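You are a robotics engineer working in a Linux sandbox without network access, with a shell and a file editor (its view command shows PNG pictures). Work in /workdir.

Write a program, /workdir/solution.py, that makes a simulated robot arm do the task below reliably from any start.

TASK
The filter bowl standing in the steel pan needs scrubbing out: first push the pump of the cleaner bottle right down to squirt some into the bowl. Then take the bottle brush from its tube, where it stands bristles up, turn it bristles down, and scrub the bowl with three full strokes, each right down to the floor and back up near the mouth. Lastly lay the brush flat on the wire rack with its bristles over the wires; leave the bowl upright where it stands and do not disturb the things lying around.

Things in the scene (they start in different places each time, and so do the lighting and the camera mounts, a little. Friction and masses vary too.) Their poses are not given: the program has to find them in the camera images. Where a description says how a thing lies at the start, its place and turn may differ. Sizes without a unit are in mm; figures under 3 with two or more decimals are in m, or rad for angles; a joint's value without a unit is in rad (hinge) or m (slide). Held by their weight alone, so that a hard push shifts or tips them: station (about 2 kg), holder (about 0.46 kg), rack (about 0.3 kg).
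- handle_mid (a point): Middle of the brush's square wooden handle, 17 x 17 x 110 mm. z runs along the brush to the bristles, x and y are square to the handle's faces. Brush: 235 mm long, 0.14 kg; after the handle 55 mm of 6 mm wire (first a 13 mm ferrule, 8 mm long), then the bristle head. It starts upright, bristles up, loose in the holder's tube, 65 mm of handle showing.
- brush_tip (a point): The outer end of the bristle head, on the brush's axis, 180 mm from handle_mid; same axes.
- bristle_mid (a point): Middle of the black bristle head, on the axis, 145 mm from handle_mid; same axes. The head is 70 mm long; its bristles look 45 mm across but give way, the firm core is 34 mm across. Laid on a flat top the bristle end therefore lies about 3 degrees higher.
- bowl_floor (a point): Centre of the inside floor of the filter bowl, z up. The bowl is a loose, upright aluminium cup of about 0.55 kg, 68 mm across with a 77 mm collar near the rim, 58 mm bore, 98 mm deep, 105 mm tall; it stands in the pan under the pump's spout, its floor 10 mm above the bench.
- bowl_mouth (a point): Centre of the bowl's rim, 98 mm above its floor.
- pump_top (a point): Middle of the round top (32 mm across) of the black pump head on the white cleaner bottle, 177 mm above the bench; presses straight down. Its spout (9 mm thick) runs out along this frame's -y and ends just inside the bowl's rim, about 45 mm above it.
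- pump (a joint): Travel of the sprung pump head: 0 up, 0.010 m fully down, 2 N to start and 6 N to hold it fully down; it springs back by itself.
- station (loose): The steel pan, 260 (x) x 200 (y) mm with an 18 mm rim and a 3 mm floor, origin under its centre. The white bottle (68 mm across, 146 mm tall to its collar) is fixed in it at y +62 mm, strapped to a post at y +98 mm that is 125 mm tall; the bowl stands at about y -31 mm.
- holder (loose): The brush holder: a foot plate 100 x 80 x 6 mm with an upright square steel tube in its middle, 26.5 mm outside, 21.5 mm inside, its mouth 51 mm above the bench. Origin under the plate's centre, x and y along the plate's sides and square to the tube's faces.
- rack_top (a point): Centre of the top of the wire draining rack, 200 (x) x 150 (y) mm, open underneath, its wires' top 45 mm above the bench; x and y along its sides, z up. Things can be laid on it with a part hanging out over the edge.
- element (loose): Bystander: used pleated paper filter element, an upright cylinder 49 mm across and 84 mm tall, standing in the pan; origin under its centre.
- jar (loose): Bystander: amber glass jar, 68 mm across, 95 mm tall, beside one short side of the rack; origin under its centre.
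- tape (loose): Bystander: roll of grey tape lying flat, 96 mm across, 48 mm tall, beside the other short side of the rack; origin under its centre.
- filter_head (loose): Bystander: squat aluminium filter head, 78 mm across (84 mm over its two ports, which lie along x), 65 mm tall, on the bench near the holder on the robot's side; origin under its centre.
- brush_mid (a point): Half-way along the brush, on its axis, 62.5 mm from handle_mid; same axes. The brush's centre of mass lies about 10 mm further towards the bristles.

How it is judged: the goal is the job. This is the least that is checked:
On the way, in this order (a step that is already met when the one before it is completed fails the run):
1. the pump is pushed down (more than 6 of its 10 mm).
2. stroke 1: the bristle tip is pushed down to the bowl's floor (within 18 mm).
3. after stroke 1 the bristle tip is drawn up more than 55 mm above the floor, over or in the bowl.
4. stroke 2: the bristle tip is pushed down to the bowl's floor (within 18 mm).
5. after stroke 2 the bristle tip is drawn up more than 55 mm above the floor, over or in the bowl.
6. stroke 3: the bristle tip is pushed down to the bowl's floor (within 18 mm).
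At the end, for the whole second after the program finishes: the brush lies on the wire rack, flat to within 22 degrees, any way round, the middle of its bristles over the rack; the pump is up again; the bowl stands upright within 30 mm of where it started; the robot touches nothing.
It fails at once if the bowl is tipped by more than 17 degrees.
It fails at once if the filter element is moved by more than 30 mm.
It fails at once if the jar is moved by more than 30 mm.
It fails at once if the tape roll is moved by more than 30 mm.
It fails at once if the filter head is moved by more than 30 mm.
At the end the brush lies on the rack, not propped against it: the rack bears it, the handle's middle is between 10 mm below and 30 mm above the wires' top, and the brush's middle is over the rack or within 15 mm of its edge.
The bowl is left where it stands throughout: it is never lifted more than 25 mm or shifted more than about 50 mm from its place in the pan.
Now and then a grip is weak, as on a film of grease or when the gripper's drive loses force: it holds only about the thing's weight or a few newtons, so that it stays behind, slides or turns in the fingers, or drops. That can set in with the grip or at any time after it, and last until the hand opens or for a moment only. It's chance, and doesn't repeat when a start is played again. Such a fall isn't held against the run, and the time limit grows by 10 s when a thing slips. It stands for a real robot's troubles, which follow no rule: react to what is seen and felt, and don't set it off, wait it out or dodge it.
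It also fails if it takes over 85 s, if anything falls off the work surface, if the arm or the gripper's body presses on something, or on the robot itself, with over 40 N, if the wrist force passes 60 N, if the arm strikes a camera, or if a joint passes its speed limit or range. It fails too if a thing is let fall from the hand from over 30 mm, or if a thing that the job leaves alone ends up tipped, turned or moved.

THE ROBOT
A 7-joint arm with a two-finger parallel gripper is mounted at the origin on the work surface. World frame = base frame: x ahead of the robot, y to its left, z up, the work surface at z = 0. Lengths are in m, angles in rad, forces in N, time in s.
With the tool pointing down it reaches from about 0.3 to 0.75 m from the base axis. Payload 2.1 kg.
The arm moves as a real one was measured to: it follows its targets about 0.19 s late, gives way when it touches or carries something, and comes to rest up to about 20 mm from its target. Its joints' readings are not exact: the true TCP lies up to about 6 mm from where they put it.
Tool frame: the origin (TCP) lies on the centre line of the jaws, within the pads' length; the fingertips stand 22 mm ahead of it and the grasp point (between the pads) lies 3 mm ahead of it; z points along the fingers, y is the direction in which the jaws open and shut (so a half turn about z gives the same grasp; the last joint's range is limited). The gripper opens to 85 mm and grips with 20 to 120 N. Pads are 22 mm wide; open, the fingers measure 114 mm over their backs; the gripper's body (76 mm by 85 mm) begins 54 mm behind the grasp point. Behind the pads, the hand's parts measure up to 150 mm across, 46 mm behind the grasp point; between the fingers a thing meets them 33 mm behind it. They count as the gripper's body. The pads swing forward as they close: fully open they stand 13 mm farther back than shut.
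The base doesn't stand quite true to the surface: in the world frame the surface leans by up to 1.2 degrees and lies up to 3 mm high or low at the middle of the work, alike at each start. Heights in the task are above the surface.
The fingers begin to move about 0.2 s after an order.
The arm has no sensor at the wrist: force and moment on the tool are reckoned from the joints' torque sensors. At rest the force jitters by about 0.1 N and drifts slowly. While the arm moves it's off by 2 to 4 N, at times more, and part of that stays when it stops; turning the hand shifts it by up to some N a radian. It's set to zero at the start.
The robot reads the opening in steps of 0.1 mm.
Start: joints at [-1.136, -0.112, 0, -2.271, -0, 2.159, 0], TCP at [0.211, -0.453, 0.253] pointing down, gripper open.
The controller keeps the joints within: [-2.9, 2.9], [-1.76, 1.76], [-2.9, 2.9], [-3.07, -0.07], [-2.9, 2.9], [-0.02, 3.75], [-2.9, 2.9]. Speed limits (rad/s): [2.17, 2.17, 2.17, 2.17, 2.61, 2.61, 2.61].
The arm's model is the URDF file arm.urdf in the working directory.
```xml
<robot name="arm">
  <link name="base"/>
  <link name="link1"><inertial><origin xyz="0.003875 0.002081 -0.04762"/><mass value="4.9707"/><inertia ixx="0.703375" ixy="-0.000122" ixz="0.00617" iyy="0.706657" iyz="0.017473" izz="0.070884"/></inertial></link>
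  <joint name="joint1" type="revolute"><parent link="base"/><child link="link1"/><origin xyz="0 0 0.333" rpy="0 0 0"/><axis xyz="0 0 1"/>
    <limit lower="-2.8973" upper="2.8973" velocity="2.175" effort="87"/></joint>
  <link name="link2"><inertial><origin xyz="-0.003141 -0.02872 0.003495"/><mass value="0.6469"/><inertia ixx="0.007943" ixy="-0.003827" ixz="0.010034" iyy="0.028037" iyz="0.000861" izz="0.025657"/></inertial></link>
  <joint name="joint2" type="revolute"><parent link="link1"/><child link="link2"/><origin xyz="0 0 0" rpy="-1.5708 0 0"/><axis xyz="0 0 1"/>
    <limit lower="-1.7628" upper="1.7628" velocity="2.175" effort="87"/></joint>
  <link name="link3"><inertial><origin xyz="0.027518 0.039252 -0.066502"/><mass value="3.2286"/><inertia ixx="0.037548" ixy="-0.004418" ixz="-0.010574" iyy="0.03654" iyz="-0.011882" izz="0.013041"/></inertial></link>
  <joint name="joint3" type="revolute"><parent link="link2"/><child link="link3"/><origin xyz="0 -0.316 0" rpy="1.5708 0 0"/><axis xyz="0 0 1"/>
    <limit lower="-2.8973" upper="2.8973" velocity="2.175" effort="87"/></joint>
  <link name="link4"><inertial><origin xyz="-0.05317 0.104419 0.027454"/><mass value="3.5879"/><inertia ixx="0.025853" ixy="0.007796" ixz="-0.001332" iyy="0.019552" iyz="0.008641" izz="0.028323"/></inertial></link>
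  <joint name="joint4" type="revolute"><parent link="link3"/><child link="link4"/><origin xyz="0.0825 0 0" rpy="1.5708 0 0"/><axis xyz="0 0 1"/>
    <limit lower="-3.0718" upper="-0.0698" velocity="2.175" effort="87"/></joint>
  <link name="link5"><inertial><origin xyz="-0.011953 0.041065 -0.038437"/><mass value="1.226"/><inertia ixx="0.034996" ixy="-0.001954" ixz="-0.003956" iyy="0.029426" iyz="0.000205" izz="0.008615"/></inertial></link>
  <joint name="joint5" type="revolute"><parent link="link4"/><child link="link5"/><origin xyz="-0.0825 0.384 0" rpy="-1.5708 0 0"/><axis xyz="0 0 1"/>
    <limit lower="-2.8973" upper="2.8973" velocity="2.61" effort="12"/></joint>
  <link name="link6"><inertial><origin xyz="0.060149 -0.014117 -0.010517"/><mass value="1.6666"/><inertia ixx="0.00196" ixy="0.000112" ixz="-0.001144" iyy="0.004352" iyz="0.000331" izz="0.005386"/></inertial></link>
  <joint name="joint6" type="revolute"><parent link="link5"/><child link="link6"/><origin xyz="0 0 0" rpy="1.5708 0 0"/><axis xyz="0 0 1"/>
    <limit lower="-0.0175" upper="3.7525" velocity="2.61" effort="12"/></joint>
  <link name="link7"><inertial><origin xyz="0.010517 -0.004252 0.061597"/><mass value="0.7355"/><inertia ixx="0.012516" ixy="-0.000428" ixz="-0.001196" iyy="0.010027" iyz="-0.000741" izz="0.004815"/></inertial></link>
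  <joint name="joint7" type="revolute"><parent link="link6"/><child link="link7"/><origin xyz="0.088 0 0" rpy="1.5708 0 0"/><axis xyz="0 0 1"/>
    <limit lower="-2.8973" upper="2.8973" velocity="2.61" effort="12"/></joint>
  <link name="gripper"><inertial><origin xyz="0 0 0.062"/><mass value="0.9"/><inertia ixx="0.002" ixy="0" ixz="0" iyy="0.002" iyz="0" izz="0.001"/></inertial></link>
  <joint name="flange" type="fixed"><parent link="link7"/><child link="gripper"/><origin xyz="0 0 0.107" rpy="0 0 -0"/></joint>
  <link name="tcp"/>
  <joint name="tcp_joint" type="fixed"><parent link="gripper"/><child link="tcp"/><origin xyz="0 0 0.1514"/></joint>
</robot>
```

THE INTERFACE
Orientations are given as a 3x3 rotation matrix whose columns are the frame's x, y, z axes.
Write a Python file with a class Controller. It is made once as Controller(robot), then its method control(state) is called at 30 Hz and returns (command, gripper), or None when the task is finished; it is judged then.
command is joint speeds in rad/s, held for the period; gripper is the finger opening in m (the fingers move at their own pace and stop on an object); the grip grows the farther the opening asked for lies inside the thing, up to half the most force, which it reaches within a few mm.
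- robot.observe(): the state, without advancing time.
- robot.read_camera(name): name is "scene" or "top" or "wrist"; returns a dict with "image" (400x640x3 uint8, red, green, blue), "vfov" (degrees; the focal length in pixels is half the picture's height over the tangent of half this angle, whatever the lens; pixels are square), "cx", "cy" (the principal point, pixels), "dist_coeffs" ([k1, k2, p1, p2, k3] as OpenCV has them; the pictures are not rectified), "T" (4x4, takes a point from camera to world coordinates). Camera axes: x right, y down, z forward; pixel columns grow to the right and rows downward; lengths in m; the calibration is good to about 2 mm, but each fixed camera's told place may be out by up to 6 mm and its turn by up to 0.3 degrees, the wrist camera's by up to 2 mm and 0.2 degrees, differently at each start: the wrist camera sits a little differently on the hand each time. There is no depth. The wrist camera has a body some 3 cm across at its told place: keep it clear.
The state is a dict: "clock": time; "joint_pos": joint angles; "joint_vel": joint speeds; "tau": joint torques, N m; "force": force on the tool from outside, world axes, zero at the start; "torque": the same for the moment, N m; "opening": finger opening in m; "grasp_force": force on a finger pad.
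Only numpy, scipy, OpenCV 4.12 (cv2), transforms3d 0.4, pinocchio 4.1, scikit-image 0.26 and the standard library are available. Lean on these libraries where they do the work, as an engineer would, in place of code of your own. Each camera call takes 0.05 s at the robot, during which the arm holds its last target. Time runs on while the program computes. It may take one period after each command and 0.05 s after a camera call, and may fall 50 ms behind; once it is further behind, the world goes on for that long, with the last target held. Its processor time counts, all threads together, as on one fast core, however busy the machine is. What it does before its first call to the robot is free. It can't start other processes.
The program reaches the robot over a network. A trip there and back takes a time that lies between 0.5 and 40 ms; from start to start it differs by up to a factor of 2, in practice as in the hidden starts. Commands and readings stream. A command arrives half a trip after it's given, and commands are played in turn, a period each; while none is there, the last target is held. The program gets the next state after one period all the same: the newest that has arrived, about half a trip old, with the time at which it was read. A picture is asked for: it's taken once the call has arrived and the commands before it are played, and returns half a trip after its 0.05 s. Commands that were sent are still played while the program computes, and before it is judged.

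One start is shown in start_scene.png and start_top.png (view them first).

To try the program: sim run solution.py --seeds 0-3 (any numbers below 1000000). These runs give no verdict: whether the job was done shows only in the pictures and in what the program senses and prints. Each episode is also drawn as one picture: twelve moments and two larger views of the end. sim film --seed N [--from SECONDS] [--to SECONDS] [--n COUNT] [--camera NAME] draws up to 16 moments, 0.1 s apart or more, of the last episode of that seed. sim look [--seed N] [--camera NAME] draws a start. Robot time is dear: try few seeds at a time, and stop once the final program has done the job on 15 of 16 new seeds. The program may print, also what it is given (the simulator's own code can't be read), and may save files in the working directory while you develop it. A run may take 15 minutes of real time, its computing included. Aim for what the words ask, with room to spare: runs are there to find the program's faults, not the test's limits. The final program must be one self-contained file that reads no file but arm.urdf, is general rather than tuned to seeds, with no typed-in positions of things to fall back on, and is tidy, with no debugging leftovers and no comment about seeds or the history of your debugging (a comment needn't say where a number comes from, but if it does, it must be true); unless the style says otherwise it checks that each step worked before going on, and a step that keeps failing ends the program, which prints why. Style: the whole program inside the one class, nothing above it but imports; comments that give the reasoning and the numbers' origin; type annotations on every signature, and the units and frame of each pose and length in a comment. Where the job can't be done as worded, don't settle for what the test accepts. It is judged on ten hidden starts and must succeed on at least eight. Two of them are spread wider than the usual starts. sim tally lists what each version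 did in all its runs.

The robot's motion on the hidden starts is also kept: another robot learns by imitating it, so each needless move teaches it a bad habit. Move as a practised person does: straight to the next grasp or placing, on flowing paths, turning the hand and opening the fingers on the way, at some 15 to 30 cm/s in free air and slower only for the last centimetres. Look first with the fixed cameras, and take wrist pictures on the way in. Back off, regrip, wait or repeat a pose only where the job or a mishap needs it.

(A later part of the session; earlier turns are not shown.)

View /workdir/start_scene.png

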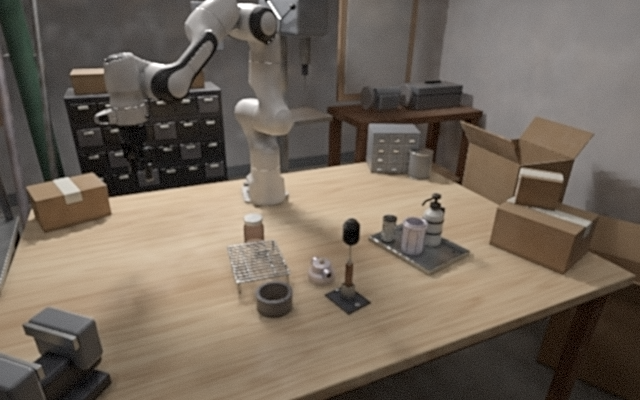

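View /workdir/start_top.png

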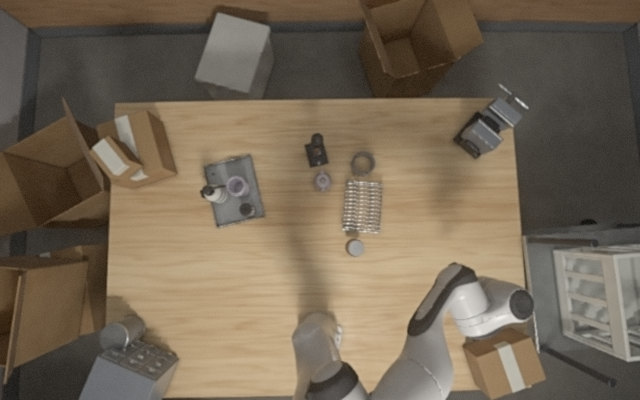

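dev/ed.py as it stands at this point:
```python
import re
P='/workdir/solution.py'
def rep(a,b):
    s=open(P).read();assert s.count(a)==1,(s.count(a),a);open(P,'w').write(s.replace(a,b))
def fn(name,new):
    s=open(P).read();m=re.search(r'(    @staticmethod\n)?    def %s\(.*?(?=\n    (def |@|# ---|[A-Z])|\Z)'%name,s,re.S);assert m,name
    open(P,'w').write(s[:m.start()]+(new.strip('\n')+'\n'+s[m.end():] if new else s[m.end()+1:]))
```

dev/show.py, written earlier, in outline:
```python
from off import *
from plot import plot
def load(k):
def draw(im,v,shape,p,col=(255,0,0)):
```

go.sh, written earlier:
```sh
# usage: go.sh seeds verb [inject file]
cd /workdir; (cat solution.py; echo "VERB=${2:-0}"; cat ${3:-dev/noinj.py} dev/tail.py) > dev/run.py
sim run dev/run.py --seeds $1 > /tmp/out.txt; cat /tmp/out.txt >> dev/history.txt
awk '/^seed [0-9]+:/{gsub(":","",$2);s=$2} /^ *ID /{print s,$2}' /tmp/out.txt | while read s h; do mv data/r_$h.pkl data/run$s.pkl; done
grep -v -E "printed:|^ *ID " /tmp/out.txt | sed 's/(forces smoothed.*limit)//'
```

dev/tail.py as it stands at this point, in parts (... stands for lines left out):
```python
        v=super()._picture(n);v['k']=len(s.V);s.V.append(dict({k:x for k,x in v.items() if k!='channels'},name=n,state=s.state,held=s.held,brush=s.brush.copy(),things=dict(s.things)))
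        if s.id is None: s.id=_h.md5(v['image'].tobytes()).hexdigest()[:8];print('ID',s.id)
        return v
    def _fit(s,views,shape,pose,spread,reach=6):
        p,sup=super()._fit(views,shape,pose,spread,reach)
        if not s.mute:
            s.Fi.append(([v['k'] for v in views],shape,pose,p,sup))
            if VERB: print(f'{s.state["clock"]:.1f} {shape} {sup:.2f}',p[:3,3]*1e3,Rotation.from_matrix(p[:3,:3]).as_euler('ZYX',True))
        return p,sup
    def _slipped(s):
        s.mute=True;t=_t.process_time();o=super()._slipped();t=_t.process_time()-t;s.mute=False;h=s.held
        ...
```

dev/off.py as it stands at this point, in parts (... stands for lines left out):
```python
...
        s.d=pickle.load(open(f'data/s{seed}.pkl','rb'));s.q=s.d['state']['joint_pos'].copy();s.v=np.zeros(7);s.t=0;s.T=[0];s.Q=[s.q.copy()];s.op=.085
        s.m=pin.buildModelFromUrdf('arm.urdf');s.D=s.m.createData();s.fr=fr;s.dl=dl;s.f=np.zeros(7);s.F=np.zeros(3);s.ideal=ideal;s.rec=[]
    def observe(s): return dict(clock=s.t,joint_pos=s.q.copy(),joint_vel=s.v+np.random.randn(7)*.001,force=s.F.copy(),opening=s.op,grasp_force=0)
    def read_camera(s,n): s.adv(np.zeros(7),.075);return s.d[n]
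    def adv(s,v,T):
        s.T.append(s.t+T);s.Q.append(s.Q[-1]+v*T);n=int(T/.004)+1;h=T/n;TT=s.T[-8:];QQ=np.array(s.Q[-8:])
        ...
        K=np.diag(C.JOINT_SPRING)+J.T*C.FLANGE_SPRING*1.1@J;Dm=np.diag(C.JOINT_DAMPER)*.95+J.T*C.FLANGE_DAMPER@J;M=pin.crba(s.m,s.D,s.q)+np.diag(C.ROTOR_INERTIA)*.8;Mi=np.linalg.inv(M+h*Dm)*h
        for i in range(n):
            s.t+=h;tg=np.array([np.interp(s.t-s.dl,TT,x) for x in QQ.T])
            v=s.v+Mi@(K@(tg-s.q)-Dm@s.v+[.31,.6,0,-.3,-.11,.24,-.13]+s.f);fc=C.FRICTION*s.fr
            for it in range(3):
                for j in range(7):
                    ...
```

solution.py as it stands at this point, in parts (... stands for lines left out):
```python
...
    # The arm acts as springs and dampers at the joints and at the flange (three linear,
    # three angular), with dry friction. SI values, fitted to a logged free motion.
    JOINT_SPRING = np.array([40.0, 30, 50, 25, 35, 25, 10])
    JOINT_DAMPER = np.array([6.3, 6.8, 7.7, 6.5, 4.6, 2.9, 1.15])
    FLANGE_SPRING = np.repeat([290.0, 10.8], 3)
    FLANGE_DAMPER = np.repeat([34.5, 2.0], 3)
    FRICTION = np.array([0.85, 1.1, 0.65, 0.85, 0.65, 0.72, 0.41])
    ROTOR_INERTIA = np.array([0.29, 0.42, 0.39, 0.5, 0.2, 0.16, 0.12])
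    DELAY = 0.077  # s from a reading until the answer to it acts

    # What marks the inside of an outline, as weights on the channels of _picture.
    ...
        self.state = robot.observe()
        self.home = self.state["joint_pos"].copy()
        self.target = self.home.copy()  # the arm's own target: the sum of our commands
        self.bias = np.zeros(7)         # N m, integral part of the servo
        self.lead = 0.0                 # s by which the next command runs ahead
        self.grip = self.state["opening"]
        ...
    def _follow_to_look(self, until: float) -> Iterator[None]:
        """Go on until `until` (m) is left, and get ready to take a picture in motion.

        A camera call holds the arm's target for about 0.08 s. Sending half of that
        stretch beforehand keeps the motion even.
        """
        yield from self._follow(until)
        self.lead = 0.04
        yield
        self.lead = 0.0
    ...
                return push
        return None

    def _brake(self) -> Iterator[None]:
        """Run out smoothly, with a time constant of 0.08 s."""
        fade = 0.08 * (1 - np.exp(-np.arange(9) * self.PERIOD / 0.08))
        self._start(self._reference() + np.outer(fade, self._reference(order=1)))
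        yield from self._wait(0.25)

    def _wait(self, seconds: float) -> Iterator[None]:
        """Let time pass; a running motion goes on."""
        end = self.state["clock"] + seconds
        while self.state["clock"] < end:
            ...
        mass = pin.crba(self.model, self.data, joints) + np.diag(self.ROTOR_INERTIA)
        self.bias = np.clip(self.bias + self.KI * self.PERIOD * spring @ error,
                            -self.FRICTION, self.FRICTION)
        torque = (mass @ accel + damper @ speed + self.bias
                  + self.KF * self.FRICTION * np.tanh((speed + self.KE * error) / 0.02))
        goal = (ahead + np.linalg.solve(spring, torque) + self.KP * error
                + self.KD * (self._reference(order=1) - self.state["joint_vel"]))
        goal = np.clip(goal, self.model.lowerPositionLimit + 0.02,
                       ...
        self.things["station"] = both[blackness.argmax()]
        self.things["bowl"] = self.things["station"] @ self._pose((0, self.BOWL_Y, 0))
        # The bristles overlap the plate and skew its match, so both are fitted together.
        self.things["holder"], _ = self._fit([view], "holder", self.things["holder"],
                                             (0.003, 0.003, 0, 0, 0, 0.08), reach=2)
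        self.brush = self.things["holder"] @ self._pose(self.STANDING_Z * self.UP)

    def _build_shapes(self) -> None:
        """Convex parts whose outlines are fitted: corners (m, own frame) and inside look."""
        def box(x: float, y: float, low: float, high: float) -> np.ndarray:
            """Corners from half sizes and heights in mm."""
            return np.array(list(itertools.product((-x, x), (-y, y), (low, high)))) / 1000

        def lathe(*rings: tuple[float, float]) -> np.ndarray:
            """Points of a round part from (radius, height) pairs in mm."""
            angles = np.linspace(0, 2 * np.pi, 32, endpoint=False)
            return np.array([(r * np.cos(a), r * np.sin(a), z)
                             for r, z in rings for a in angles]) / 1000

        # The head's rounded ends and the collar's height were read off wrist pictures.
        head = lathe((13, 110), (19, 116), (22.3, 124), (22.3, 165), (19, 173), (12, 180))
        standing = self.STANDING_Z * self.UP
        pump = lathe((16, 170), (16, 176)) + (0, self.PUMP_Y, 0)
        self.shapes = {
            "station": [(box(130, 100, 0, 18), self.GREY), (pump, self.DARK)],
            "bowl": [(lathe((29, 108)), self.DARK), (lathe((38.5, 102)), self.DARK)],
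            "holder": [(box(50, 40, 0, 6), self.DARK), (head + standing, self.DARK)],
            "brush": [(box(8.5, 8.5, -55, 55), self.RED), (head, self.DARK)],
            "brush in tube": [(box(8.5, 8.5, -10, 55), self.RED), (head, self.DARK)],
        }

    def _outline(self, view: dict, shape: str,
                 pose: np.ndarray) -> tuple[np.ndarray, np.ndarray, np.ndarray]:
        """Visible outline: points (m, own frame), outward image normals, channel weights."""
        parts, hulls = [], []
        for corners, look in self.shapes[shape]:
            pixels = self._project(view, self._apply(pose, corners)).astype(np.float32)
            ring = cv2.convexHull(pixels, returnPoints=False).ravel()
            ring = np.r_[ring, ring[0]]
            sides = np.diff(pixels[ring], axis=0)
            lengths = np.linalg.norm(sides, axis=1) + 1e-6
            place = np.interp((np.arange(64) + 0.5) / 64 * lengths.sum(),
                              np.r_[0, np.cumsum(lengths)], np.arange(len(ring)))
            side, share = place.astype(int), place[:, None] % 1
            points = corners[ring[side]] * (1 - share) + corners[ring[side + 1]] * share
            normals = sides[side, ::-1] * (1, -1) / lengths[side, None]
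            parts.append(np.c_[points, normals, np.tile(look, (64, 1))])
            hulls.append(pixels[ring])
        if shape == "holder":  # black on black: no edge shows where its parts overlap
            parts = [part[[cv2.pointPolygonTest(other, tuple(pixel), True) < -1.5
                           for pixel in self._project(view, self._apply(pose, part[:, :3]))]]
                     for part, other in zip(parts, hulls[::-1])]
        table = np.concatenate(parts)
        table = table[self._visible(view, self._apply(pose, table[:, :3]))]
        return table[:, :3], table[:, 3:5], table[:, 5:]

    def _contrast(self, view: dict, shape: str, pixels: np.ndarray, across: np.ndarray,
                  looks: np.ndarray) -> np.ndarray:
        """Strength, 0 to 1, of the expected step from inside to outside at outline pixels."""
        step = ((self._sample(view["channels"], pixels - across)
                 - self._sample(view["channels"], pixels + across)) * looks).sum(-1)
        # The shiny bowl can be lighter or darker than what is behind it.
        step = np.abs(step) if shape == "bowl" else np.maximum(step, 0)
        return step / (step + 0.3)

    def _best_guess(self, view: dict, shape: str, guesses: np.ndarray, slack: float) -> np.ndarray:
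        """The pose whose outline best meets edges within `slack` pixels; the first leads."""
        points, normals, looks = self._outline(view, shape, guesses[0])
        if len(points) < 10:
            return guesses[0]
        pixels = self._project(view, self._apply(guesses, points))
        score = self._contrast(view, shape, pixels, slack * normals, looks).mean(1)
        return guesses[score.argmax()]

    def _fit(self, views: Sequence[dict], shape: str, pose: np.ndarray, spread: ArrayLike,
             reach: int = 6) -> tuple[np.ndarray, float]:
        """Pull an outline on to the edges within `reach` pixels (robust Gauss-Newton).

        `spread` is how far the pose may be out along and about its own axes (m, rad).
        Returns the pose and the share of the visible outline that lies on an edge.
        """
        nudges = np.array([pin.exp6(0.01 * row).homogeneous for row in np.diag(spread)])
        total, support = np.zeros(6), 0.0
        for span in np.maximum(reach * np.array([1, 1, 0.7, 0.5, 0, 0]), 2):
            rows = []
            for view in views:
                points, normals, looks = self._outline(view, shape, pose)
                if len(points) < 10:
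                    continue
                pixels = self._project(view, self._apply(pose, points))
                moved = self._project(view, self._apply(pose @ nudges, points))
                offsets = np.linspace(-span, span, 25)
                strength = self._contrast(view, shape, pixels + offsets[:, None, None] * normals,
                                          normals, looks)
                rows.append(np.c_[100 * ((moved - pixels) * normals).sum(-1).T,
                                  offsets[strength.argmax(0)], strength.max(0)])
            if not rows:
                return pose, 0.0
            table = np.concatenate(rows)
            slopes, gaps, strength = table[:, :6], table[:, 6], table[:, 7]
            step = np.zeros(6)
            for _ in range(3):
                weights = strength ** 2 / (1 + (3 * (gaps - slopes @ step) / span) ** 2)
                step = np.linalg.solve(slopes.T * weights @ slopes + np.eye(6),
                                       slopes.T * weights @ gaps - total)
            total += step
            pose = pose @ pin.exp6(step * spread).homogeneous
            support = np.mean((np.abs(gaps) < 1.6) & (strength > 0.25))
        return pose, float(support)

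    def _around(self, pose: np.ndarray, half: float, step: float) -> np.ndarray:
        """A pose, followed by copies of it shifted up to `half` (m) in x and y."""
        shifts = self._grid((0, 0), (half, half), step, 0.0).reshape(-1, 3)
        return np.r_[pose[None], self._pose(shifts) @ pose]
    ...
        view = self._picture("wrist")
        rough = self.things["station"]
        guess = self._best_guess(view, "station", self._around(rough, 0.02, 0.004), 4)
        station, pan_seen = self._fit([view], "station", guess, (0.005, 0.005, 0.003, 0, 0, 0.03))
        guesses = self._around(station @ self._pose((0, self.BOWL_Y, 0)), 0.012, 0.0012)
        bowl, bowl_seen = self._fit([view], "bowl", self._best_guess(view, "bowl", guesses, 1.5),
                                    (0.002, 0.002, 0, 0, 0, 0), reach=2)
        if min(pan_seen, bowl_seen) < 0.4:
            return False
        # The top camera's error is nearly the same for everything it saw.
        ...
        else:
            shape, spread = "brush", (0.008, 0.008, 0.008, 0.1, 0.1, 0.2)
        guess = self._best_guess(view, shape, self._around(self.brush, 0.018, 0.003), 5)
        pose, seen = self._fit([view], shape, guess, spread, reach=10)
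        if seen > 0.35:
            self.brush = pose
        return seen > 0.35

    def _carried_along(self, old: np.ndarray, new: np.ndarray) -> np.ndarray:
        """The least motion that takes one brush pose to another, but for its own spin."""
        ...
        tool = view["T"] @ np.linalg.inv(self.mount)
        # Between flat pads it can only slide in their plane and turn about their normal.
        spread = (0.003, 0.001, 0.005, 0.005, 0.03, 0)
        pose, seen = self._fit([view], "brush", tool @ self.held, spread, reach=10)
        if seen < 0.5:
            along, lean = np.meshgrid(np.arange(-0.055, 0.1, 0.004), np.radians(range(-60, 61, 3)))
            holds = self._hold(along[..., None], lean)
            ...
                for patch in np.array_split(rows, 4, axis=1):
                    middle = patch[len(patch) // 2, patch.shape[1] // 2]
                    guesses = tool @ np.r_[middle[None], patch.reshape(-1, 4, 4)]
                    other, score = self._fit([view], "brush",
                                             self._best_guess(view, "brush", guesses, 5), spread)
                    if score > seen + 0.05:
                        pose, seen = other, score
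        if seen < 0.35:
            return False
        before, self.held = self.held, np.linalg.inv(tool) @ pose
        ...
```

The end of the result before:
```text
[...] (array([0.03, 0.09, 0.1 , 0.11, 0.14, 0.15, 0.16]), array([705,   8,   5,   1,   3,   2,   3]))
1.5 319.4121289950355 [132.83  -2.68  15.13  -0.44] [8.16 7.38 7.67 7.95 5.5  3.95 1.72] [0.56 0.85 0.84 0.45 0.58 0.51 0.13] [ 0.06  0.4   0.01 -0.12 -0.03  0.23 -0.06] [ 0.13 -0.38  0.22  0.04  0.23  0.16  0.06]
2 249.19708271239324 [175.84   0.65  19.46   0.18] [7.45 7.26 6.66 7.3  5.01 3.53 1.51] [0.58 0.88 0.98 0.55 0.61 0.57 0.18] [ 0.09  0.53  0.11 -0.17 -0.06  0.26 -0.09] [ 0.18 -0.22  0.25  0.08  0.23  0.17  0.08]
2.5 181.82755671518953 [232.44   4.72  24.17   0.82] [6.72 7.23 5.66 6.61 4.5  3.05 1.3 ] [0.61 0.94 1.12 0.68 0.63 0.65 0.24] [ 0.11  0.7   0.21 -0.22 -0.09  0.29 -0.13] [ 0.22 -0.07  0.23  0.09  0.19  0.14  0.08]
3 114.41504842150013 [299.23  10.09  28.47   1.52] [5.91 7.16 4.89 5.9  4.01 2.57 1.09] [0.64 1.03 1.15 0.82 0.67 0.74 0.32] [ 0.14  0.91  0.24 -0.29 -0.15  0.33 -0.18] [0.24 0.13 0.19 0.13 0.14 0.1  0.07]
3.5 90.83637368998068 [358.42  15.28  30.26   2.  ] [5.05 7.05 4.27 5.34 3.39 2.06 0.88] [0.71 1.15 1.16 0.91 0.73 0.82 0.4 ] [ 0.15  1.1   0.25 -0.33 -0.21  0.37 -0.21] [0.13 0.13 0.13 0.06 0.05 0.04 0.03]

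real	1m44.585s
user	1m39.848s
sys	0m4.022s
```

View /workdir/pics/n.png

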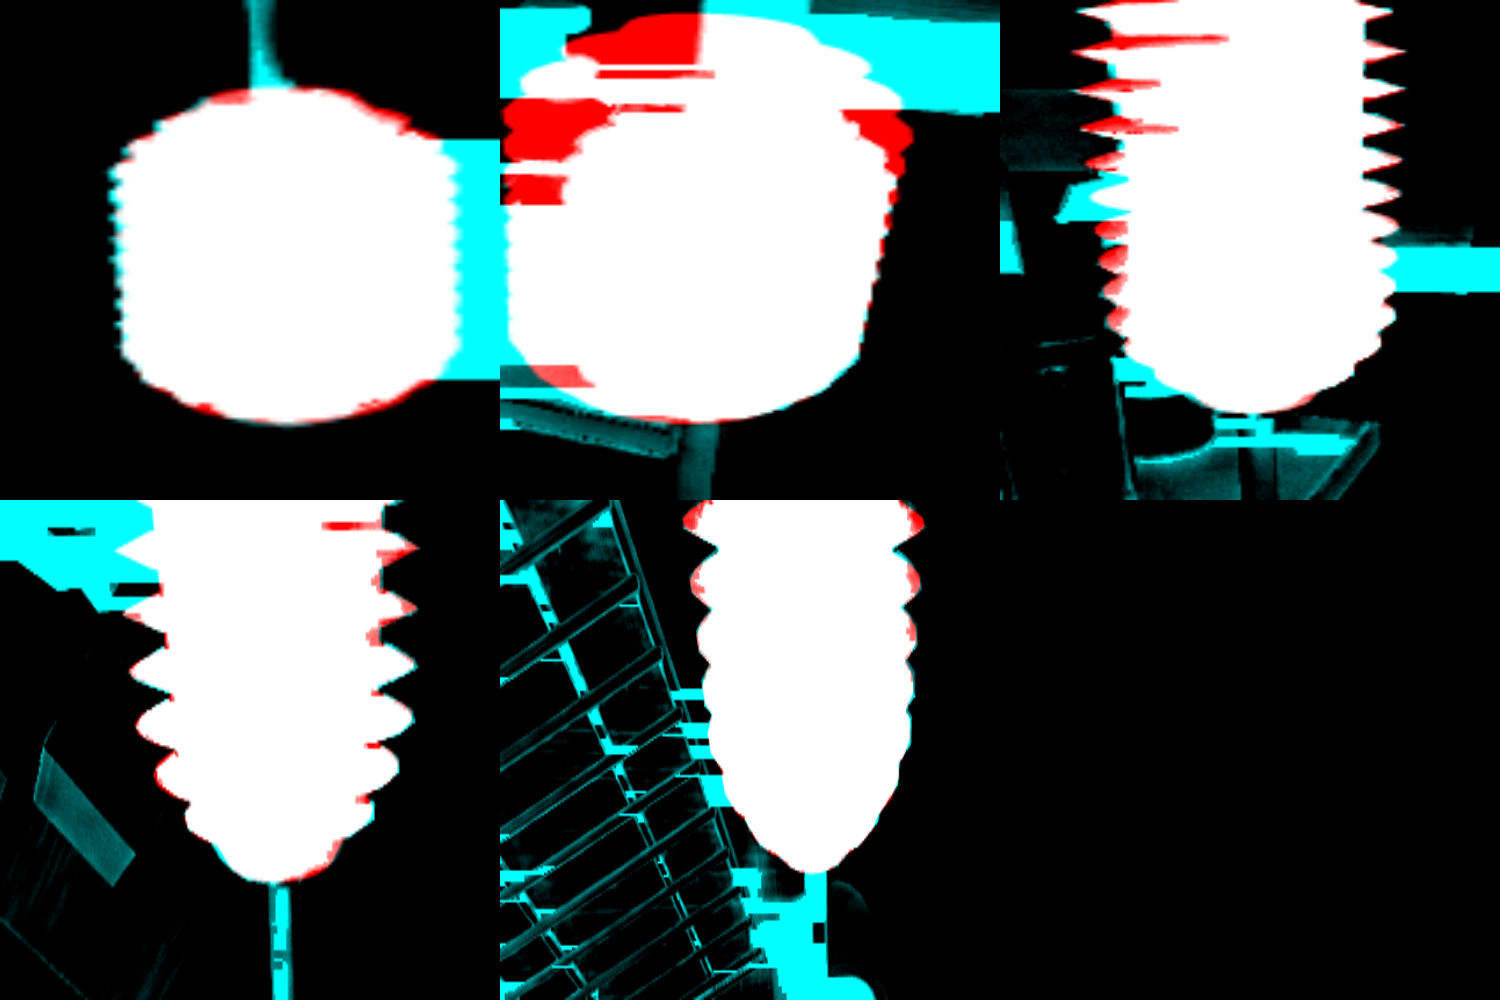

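```bash
cd /workdir; python - <<'E'
import sys;sys.path.insert(0,'/workdir/dev')
from ed import *
rep("[6.3, 6.8, 7.7, 6.5, 4.6, 2.9, 1.15]","[5.1, 6.8, 4.8, 5.4, 3.4, 2.1, 0.9]")
rep("[290.0, 10.8]","[350.0, 14.5]");rep("[34.5, 2.0]","[31.0, 2.0]")
rep("[0.85, 1.1, 0.65, 0.85, 0.65, 0.72, 0.41])","[0.75, 1.1, 0.95, 0.88, 0.7, 0.78, 0.4])\n    IMBALANCE = np.array([-0.15, -0.8, -0.15, 0.3, 0.15, -0.3, 0.15])")
rep("[0.29, 0.42, 0.39, 0.5, 0.2, 0.16, 0.12]","[0.13, 0.13, 0.13, 0.06, 0.05, 0.04, 0.03]")
rep("DELAY = 0.077","DELAY = 0.11")
rep("self.bias = np.zeros(7)         #","self.bias = np.zeros(7)         #")
rep("damper @ speed + self.bias\n","damper @ speed + self.IMBALANCE + self.bias\n")
rep('''        goal = (ahead + np''','''        if self.held is not None:  # the brush weighs 1.4 N
            flange = self.data.oMf[self.flange_id].translation.copy()
            lever = self._apply(self._tcp() @ self.held, self.BALANCE * self.UP) - flange
            torque += 1.4 * jac.T @ np.r_[self.UP, np.cross(lever, self.UP)]
        goal = (ahead + np''')
rep("self.lead = 0.04","self.lead = 0.03");rep("for about 0.08 s","for about 0.06 s")
fn('_brake','''
    def _brake(self) -> Iterator[None]:
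        """Come to rest on the path, slowing evenly over 0.4 s."""
        pace = np.minimum(np.linspace(1.25, 0, 16), 1)  # the first 0.1 s is already sent
        ahead = np.r_[0, np.cumsum(pace)] * self.PERIOD
        self._start(np.array([self._reference(time) for time in ahead]))
        yield from self._wait(0.45)
''')
s=open(P).read();a=s.index('    def _build_shapes');b=s.index('    def _around')
s=s[:a]+'''    def _build_shapes(self) -> None:
        """Convex parts whose outlines are fitted: corners (m, own frame) and inside look."""
        def box(x: float, y: float, low: float, high: float) -> np.ndarray:
            """Corners from half sizes and heights in mm."""
            return np.array(list(itertools.product((-x, x), (-y, y), (low, high)))) / 1000

        def lathe(*rings: tuple[float, float]) -> np.ndarray:
            """Points of a round part from (radius, height) pairs in mm."""
            angles = np.linspace(0, 2 * np.pi, 32, endpoint=False)
            return np.array([(r * np.cos(a), r * np.sin(a), z)
                             for r, z in rings for a in angles]) / 1000

        # Read off wrist pictures: the bristles stand in 13 thin rings, 5 mm apart, on a
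        # core with rounded ends. From afar they merge into a barrel.
        core = lathe((10, 110), (15, 115), (17, 120), (17, 170), (15, 175), (10, 180))
        rings = [lathe((r, z), (r - 5, z - 1), (r - 5, z + 1))
                 for r, z in zip((17, 21, *[22.4] * 9, 21, 17), range(115, 180, 5))]
        barrel = lathe((10, 110), (21, 122), (21, 168), (10, 180)) + self.STANDING_Z * self.UP
        front = [(part, self.DARK) for part in (core, *rings)]
        front += [(lathe((6.5, 55), (6.5, 63)), self.GREY), (lathe((3, 63), (3, 110)), self.GREY)]
        pump = lathe((16, 170), (16, 176)) + (0, self.PUMP_Y, 0)
        self.shapes = {
            "station": [(box(130, 100, 0, 18), self.GREY), (pump, self.DARK)],
            "bowl": [(lathe((29, 108)), self.DARK), (lathe((38.5, 102)), self.DARK)],
            "holder": [(box(50, 40, 0, 6), self.DARK), (barrel, self.DARK)],
            "brush": [(box(8.5, 8.5, -55, 55), self.RED), *front],
            "brush in tube": [(box(8.5, 8.5, -10, 55), self.RED), *front],
        }

    def _outline(self, view: dict, shape: str,
                 pose: np.ndarray) -> tuple[np.ndarray, np.ndarray, np.ndarray]:
        """Visible outline, every 2 pixels: points (m, own frame), outward normals, looks."""
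        parts = []
        filled = np.zeros(view["image"].shape[:2], np.uint8)
        for corners, look in self.shapes[shape]:
            pixels = self._project(view, self._apply(pose, corners)).astype(np.float32)
            ring = cv2.convexHull(pixels, returnPoints=False).ravel()
            ring = np.append(ring, ring[0])
            cv2.fillConvexPoly(filled, (16 * pixels[ring]).astype(np.int32), 255, shift=4)
            sides = np.diff(pixels[ring], axis=0)
            lengths = np.hypot(*sides.T) + 1e-6
            place = np.interp(np.arange(0.5, lengths.sum() - 0.1, 2),
                              np.append(0, np.cumsum(lengths)), np.arange(len(ring)))
            side, share = place.astype(int), place[:, None] % 1
            points = corners[ring[side]] * (1 - share) + corners[ring[side + 1]] * share
            normals = sides[side, ::-1] * (1, -1) / lengths[side, None]
            parts.append(np.hstack([points, normals, np.broadcast_to(look, points.shape)]))
        table = np.concatenate(parts)
        points = self._apply(pose, table[:, :3])
        keep = self._visible(view, points)
        if shape not in ("station", "bowl"):  # the others show only their silhouette
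            beyond = self._project(view, points) + 1.5 * table[:, 3:5]
            keep &= self._sample(filled, beyond[None])[0] < 128
        return table[keep, :3], table[keep, 3:5], table[keep, 5:]

    def _contrast(self, view: dict, shape: str, pixels: np.ndarray, across: np.ndarray,
                  looks: np.ndarray) -> np.ndarray:
        """Strength, 0 to 1, of the expected step from inside to outside at outline pixels."""
        step = np.einsum("ijk,jk->ij", self._sample(view["channels"], pixels - across)
                         - self._sample(view["channels"], pixels + across), looks)
        # The shiny bowl can be lighter or darker than what is behind it.
        step = np.abs(step) if shape == "bowl" else np.maximum(step, 0)
        return step / (step + 0.3)

    def _best_guess(self, view: dict, shape: str, guesses: np.ndarray, slack: float) -> np.ndarray:
        """The pose whose outline best meets edges within `slack` pixels; the first leads."""
        points, normals, looks = self._outline(view, shape, guesses[0])
        if len(points) < 20:
            return guesses[0]
        some = slice(None, None, 1 + len(points) // 140)
        pixels = self._project(view, self._apply(guesses, points[some]))
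        score = self._contrast(view, shape, pixels, slack * normals[some], looks[some])
        return guesses[score.mean(1).argmax()]

    def _fit(self, view: dict, shape: str, pose: np.ndarray, spread: ArrayLike,
             reach: float) -> tuple[np.ndarray, np.ndarray]:
        """Pull an outline on to the edges within `reach` pixels (robust Gauss-Newton).

        `spread` is how far the pose may be out along and about its own axes (m, rad).
        Returns the pose and, for each visible outline point, whether it lies on an edge.
        """
        nudges = np.array([pin.exp6(0.01 * row).homogeneous for row in np.diag(spread)])
        total = np.zeros(6)
        for turn, span in enumerate(np.maximum(reach * np.array([1, 1, 0.7, 0.5, 0, 0]), 2.5)):
            if turn % 3 == 0:
                points, normals, looks = self._outline(view, shape, pose)
            if len(points) < 20:
                return pose, np.zeros(20, bool)
            pixels = self._project(view, self._apply(pose, points))
            moved = self._project(view, self._apply(pose @ nudges, points))
            slopes = 100 * ((moved - pixels) * normals).sum(-1)
            offsets = np.linspace(-span, span, 21)
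            strength = self._contrast(view, shape, pixels + offsets[:, None, None] * normals,
                                      0.8 * normals, looks)
            gaps, strength = offsets[strength.argmax(0)], strength.max(0)
            step = np.zeros(6)
            for _ in range(3):
                weights = 0.5 * strength ** 2 / (1 + (3 * (gaps - step @ slopes) / span) ** 2)
                step = np.linalg.solve(slopes * weights @ slopes.T + np.eye(6),
                                       slopes * weights @ gaps - total)
            total += step
            pose = pose @ pin.exp6(step * spread).homogeneous
        return pose, (np.abs(gaps) < 1.6) & (strength > 0.25)

'''+s[b:];open(P,'w').write(s)
rep('self._fit([view], "holder"','self._fit(view, "holder"');rep("(0.003, 0.003, 0, 0, 0, 0.08), reach=2)","(0.003, 0.003, 0, 0, 0, 0.1), 2)")
rep('''self._fit([view], "station", guess, (0.005, 0.005, 0.003, 0, 0, 0.03))''','''self._fit(view, "station", guess, (0.005, 0.005, 0.003, 0, 0, 0.03), 6)''')
rep('self._fit([view], "bowl"','self._fit(view, "bowl"');rep("0, 0, 0, 0), reach=2)","0, 0, 0, 0), 2)")
rep("min(pan_seen, bowl_seen) < 0.4","min(pan_seen.mean(), bowl_seen.mean()) < 0.35")
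rep('''        pose, seen = self._fit([view], shape, guess, spread, reach=10)
        if seen > 0.35:
            self.brush = pose
        return seen > 0.35
''','''        pose, seen = self._fit_brush(view, shape, guess, spread)
        if seen.mean() > 0.35:
            self.brush = pose
        return seen.mean() > 0.35

    def _fit_brush(self, view: dict, shape: str, guess: np.ndarray,
                   spread: ArrayLike) -> tuple[np.ndarray, np.ndarray]:
        """Like _fit, after a scattered search: a fit alone can lock on one ring too far."""
        for scale, slack in ((1.0, 3.0), (0.5, 1.5)):
            draws = np.r_[np.zeros((1, 6)), scale * self.rng.normal(size=(300, 6)) * spread]
            guess = self._best_guess(view, shape, guess @ self._pose(draws[:, :3], *draws.T[:2:-1]),
                                     slack)
        return self._fit(view, shape, guess, spread, 4)
''')
rep('''        pose, seen = self._fit([view], "brush", tool @ self.held, spread, reach=10)
        if seen < 0.5:''','''        pose, seen = self._fit_brush(view, "brush", tool @ self.held, spread)
        if seen.mean() < 0.5:''')
rep('''                    other, score = self._fit([view], "brush",
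                                             self._best_guess(view, "brush", guesses, 5), spread)
                    if score > seen + 0.05:
                        pose, seen = other, score
        if seen < 0.35:''','''                    other, score = self._fit_brush(
                        view, "brush", self._best_guess(view, "brush", guesses, 5), spread)
                    if (score - 0.35).sum() > (seen - 0.3).sum():
                        pose, seen = other, score
        if seen.mean() < 0.4:''')
E
sed -i 's/def _fit(s,views,shape,pose,spread,reach=6)/def _fit(s,view,shape,pose,spread,reach)/; s/p,sup=super()._fit(views,shape,pose,spread,reach)/p,on=super()._fit(view,shape,pose,spread,reach);sup=on.mean();views=[view]/; s/return p,sup/return p,on/; s/if o is None or st\[.clock.\]>83:/if o is None or st["clock"]>83 or (DUMP and len(s.L)%DUMP==0):/' dev/tail.py; sed -i 's/echo "VERB=${2:-0}"/echo "VERB=${2:-0};DUMP=${DUMP:-0}"/' dev/go.sh
sed -i 's/dl=.04/dl=.08/; s/s.adv(np.zeros(7),.075)/s.adv(np.zeros(7),.06)/; s/\[.31,.6,0,-.3,-.11,.24,-.13\]/[.3,.6,0,-.3,-.11,.24,-.13]/' dev/off.py
cat > dev/t1.py <<'E'
from show import *
L,V,F=load('0a');I=[];c.mount=np.linalg.inv(c._tcp(V[2]['state']['joint_pos']))@V[2]['T']
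c.brush=V[4]['brush'];o=c._fit
def f(*a):
    r=o(*a);c.last=r[1].mean();return r
c._fit=f
for k in (4,5):
    c._picture=lambda n:V[k];t=time.process_time();c._measure_brush();print(c.brush[:3,3]*1e3,c.brush[:3,2]*57,c._yaw(c.brush)*57,c.last,time.process_time()-t);im=V[k]['image'].copy();draw(im,V[k],'brush',c.brush);I.append(im)
c.held=c._hold(.039,np.radians(-13))
for k in range(6,len(V)):
    c._picture=lambda n:V[k];t=time.process_time();c._slipped();print(k,(c.held@[0,0,.039,1])[:3]*1e3,(c.held@[0,0,.18,1])[:3]*1e3,np.degrees(np.arcsin(c.held[2,2])).round(1),c.last.round(2),round(time.process_time()-t,3))
    if k in(6,7,9,12,14,18): im=V[k]['image'].copy();draw(im,V[k],'brush',V[k]['T']@np.linalg.inv(c.mount)@c.held);I.append(im)
tile([cv2.resize(i[:330,180:420],None,fx=2,fy=2) for i in I],4)
E
python dev/t1.py
cat > dev/t2.py <<'E'
from off import *
from multiprocessing import Pool
import itertools,io,contextlib
from scipy.ndimage import gaussian_filter1d as G
def one(g):
    o=[]
    for sd,fr,dl in((0,1.2,.095),(1,.8,.065),(4,.8,.1)):
        with contextlib.redirect_stdout(io.StringIO()):
            r=Fake(sd,fr,dl);c=Off(r);c.KP,c.KD,c.KI,c.KE=g;L=run(c,r)
        o+=[np.sqrt((L[:,4:6]**2).mean())*1e3,(L[:,17:24]-G(L[:,17:24],3,axis=0)).std()*100]
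    return g,np.array(o)
for r in Pool(4).imap(one,list(itertools.product((.3,.7),(0,.03,.06),(1,2),(0,1.5)))):print(*r)
E
python dev/t2.py
```

View /workdir/pics/n.png

```text
(0.3, 0, 1, 0) [1.37 2.37 1.7  1.86 0.9  1.85]
(0.3, 0, 1, 1.5) [1.33 2.37 1.68 1.86 0.88 1.85]
(0.3, 0, 2, 0) [1.31 2.41 1.54 1.87 0.86 1.86]
(0.3, 0, 2, 1.5) [1.29 2.41 1.53 1.87 0.84 1.86]
(0.3, 0.03, 1, 0) [1.33 2.44 1.68 1.91 0.87 1.9 ]
(0.3, 0.03, 1, 1.5) [1.29 2.44 1.65 1.91 0.84 1.91]
(0.3, 0.03, 2, 0) [1.23 2.47 1.49 1.91 0.8  1.91]
(0.3, 0.03, 2, 1.5) [1.22 2.47 1.49 1.92 0.78 1.92]
(0.3, 0.06, 1, 0) [1.32 2.61 1.66 2.07 0.86 2.09]
(0.3, 0.06, 1, 1.5) [1.29 2.6  1.64 2.07 0.84 2.1 ]
(0.3, 0.06, 2, 0) [1.23 2.63 1.47 2.06 0.77 2.06]
(0.3, 0.06, 2, 1.5) [1.21 2.63 1.46 2.07 0.75 2.08]
(0.7, 0, 1, 0) [1.44 2.55 1.43 1.93 0.93 1.94]
(0.7, 0, 1, 1.5) [1.4  2.55 1.42 1.95 0.92 1.97]
(0.7, 0, 2, 0) [1.58 2.62 1.31 1.97 1.02 1.97]
(0.7, 0, 2, 1.5) [1.55 2.61 1.3  1.98 1.05 2.  ]
(0.7, 0.03, 1, 0) [1.33 2.65 1.4  1.97 0.82 2.  ]
(0.7, 0.03, 1, 1.5) [1.31 2.65 1.38 1.98 0.79 2.02]
(0.7, 0.03, 2, 0) [1.36 2.68 1.23 1.98 0.82 2.02]
(0.7, 0.03, 2, 1.5) [1.35 2.68 1.22 2.   0.79 2.04]
(0.7, 0.06, 1, 0) [1.3  2.96 1.39 2.13 0.78 2.22]
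(0.7, 0.06, 1, 1.5) [1.28 2.95 1.37 2.13 0.77 2.24]
(0.7, 0.06, 2, 0) [1.33 3.   1.2  2.14 0.74 2.21]
(0.7, 0.06, 2, 1.5) [1.31 3.   1.19 2.14 0.72 2.23]
Traceback (most recent call last):
  File "/workdir/dev/t1.py", line 8, in <module>
    c._picture=lambda n:V[k];t=time.process_time();c._measure_brush();print(c.brush[:3,3]*1e3,c.brush[:3,2]*57,c._yaw(c.brush)*57,c.last,time.process_time()-t);im=V[k]['image'].copy();draw(im,V[k],'brush',c.brush);I.append(im)
                                                                                                                                  ^^^^^^
AttributeError: 'Off' object has no attribute 'last'
```

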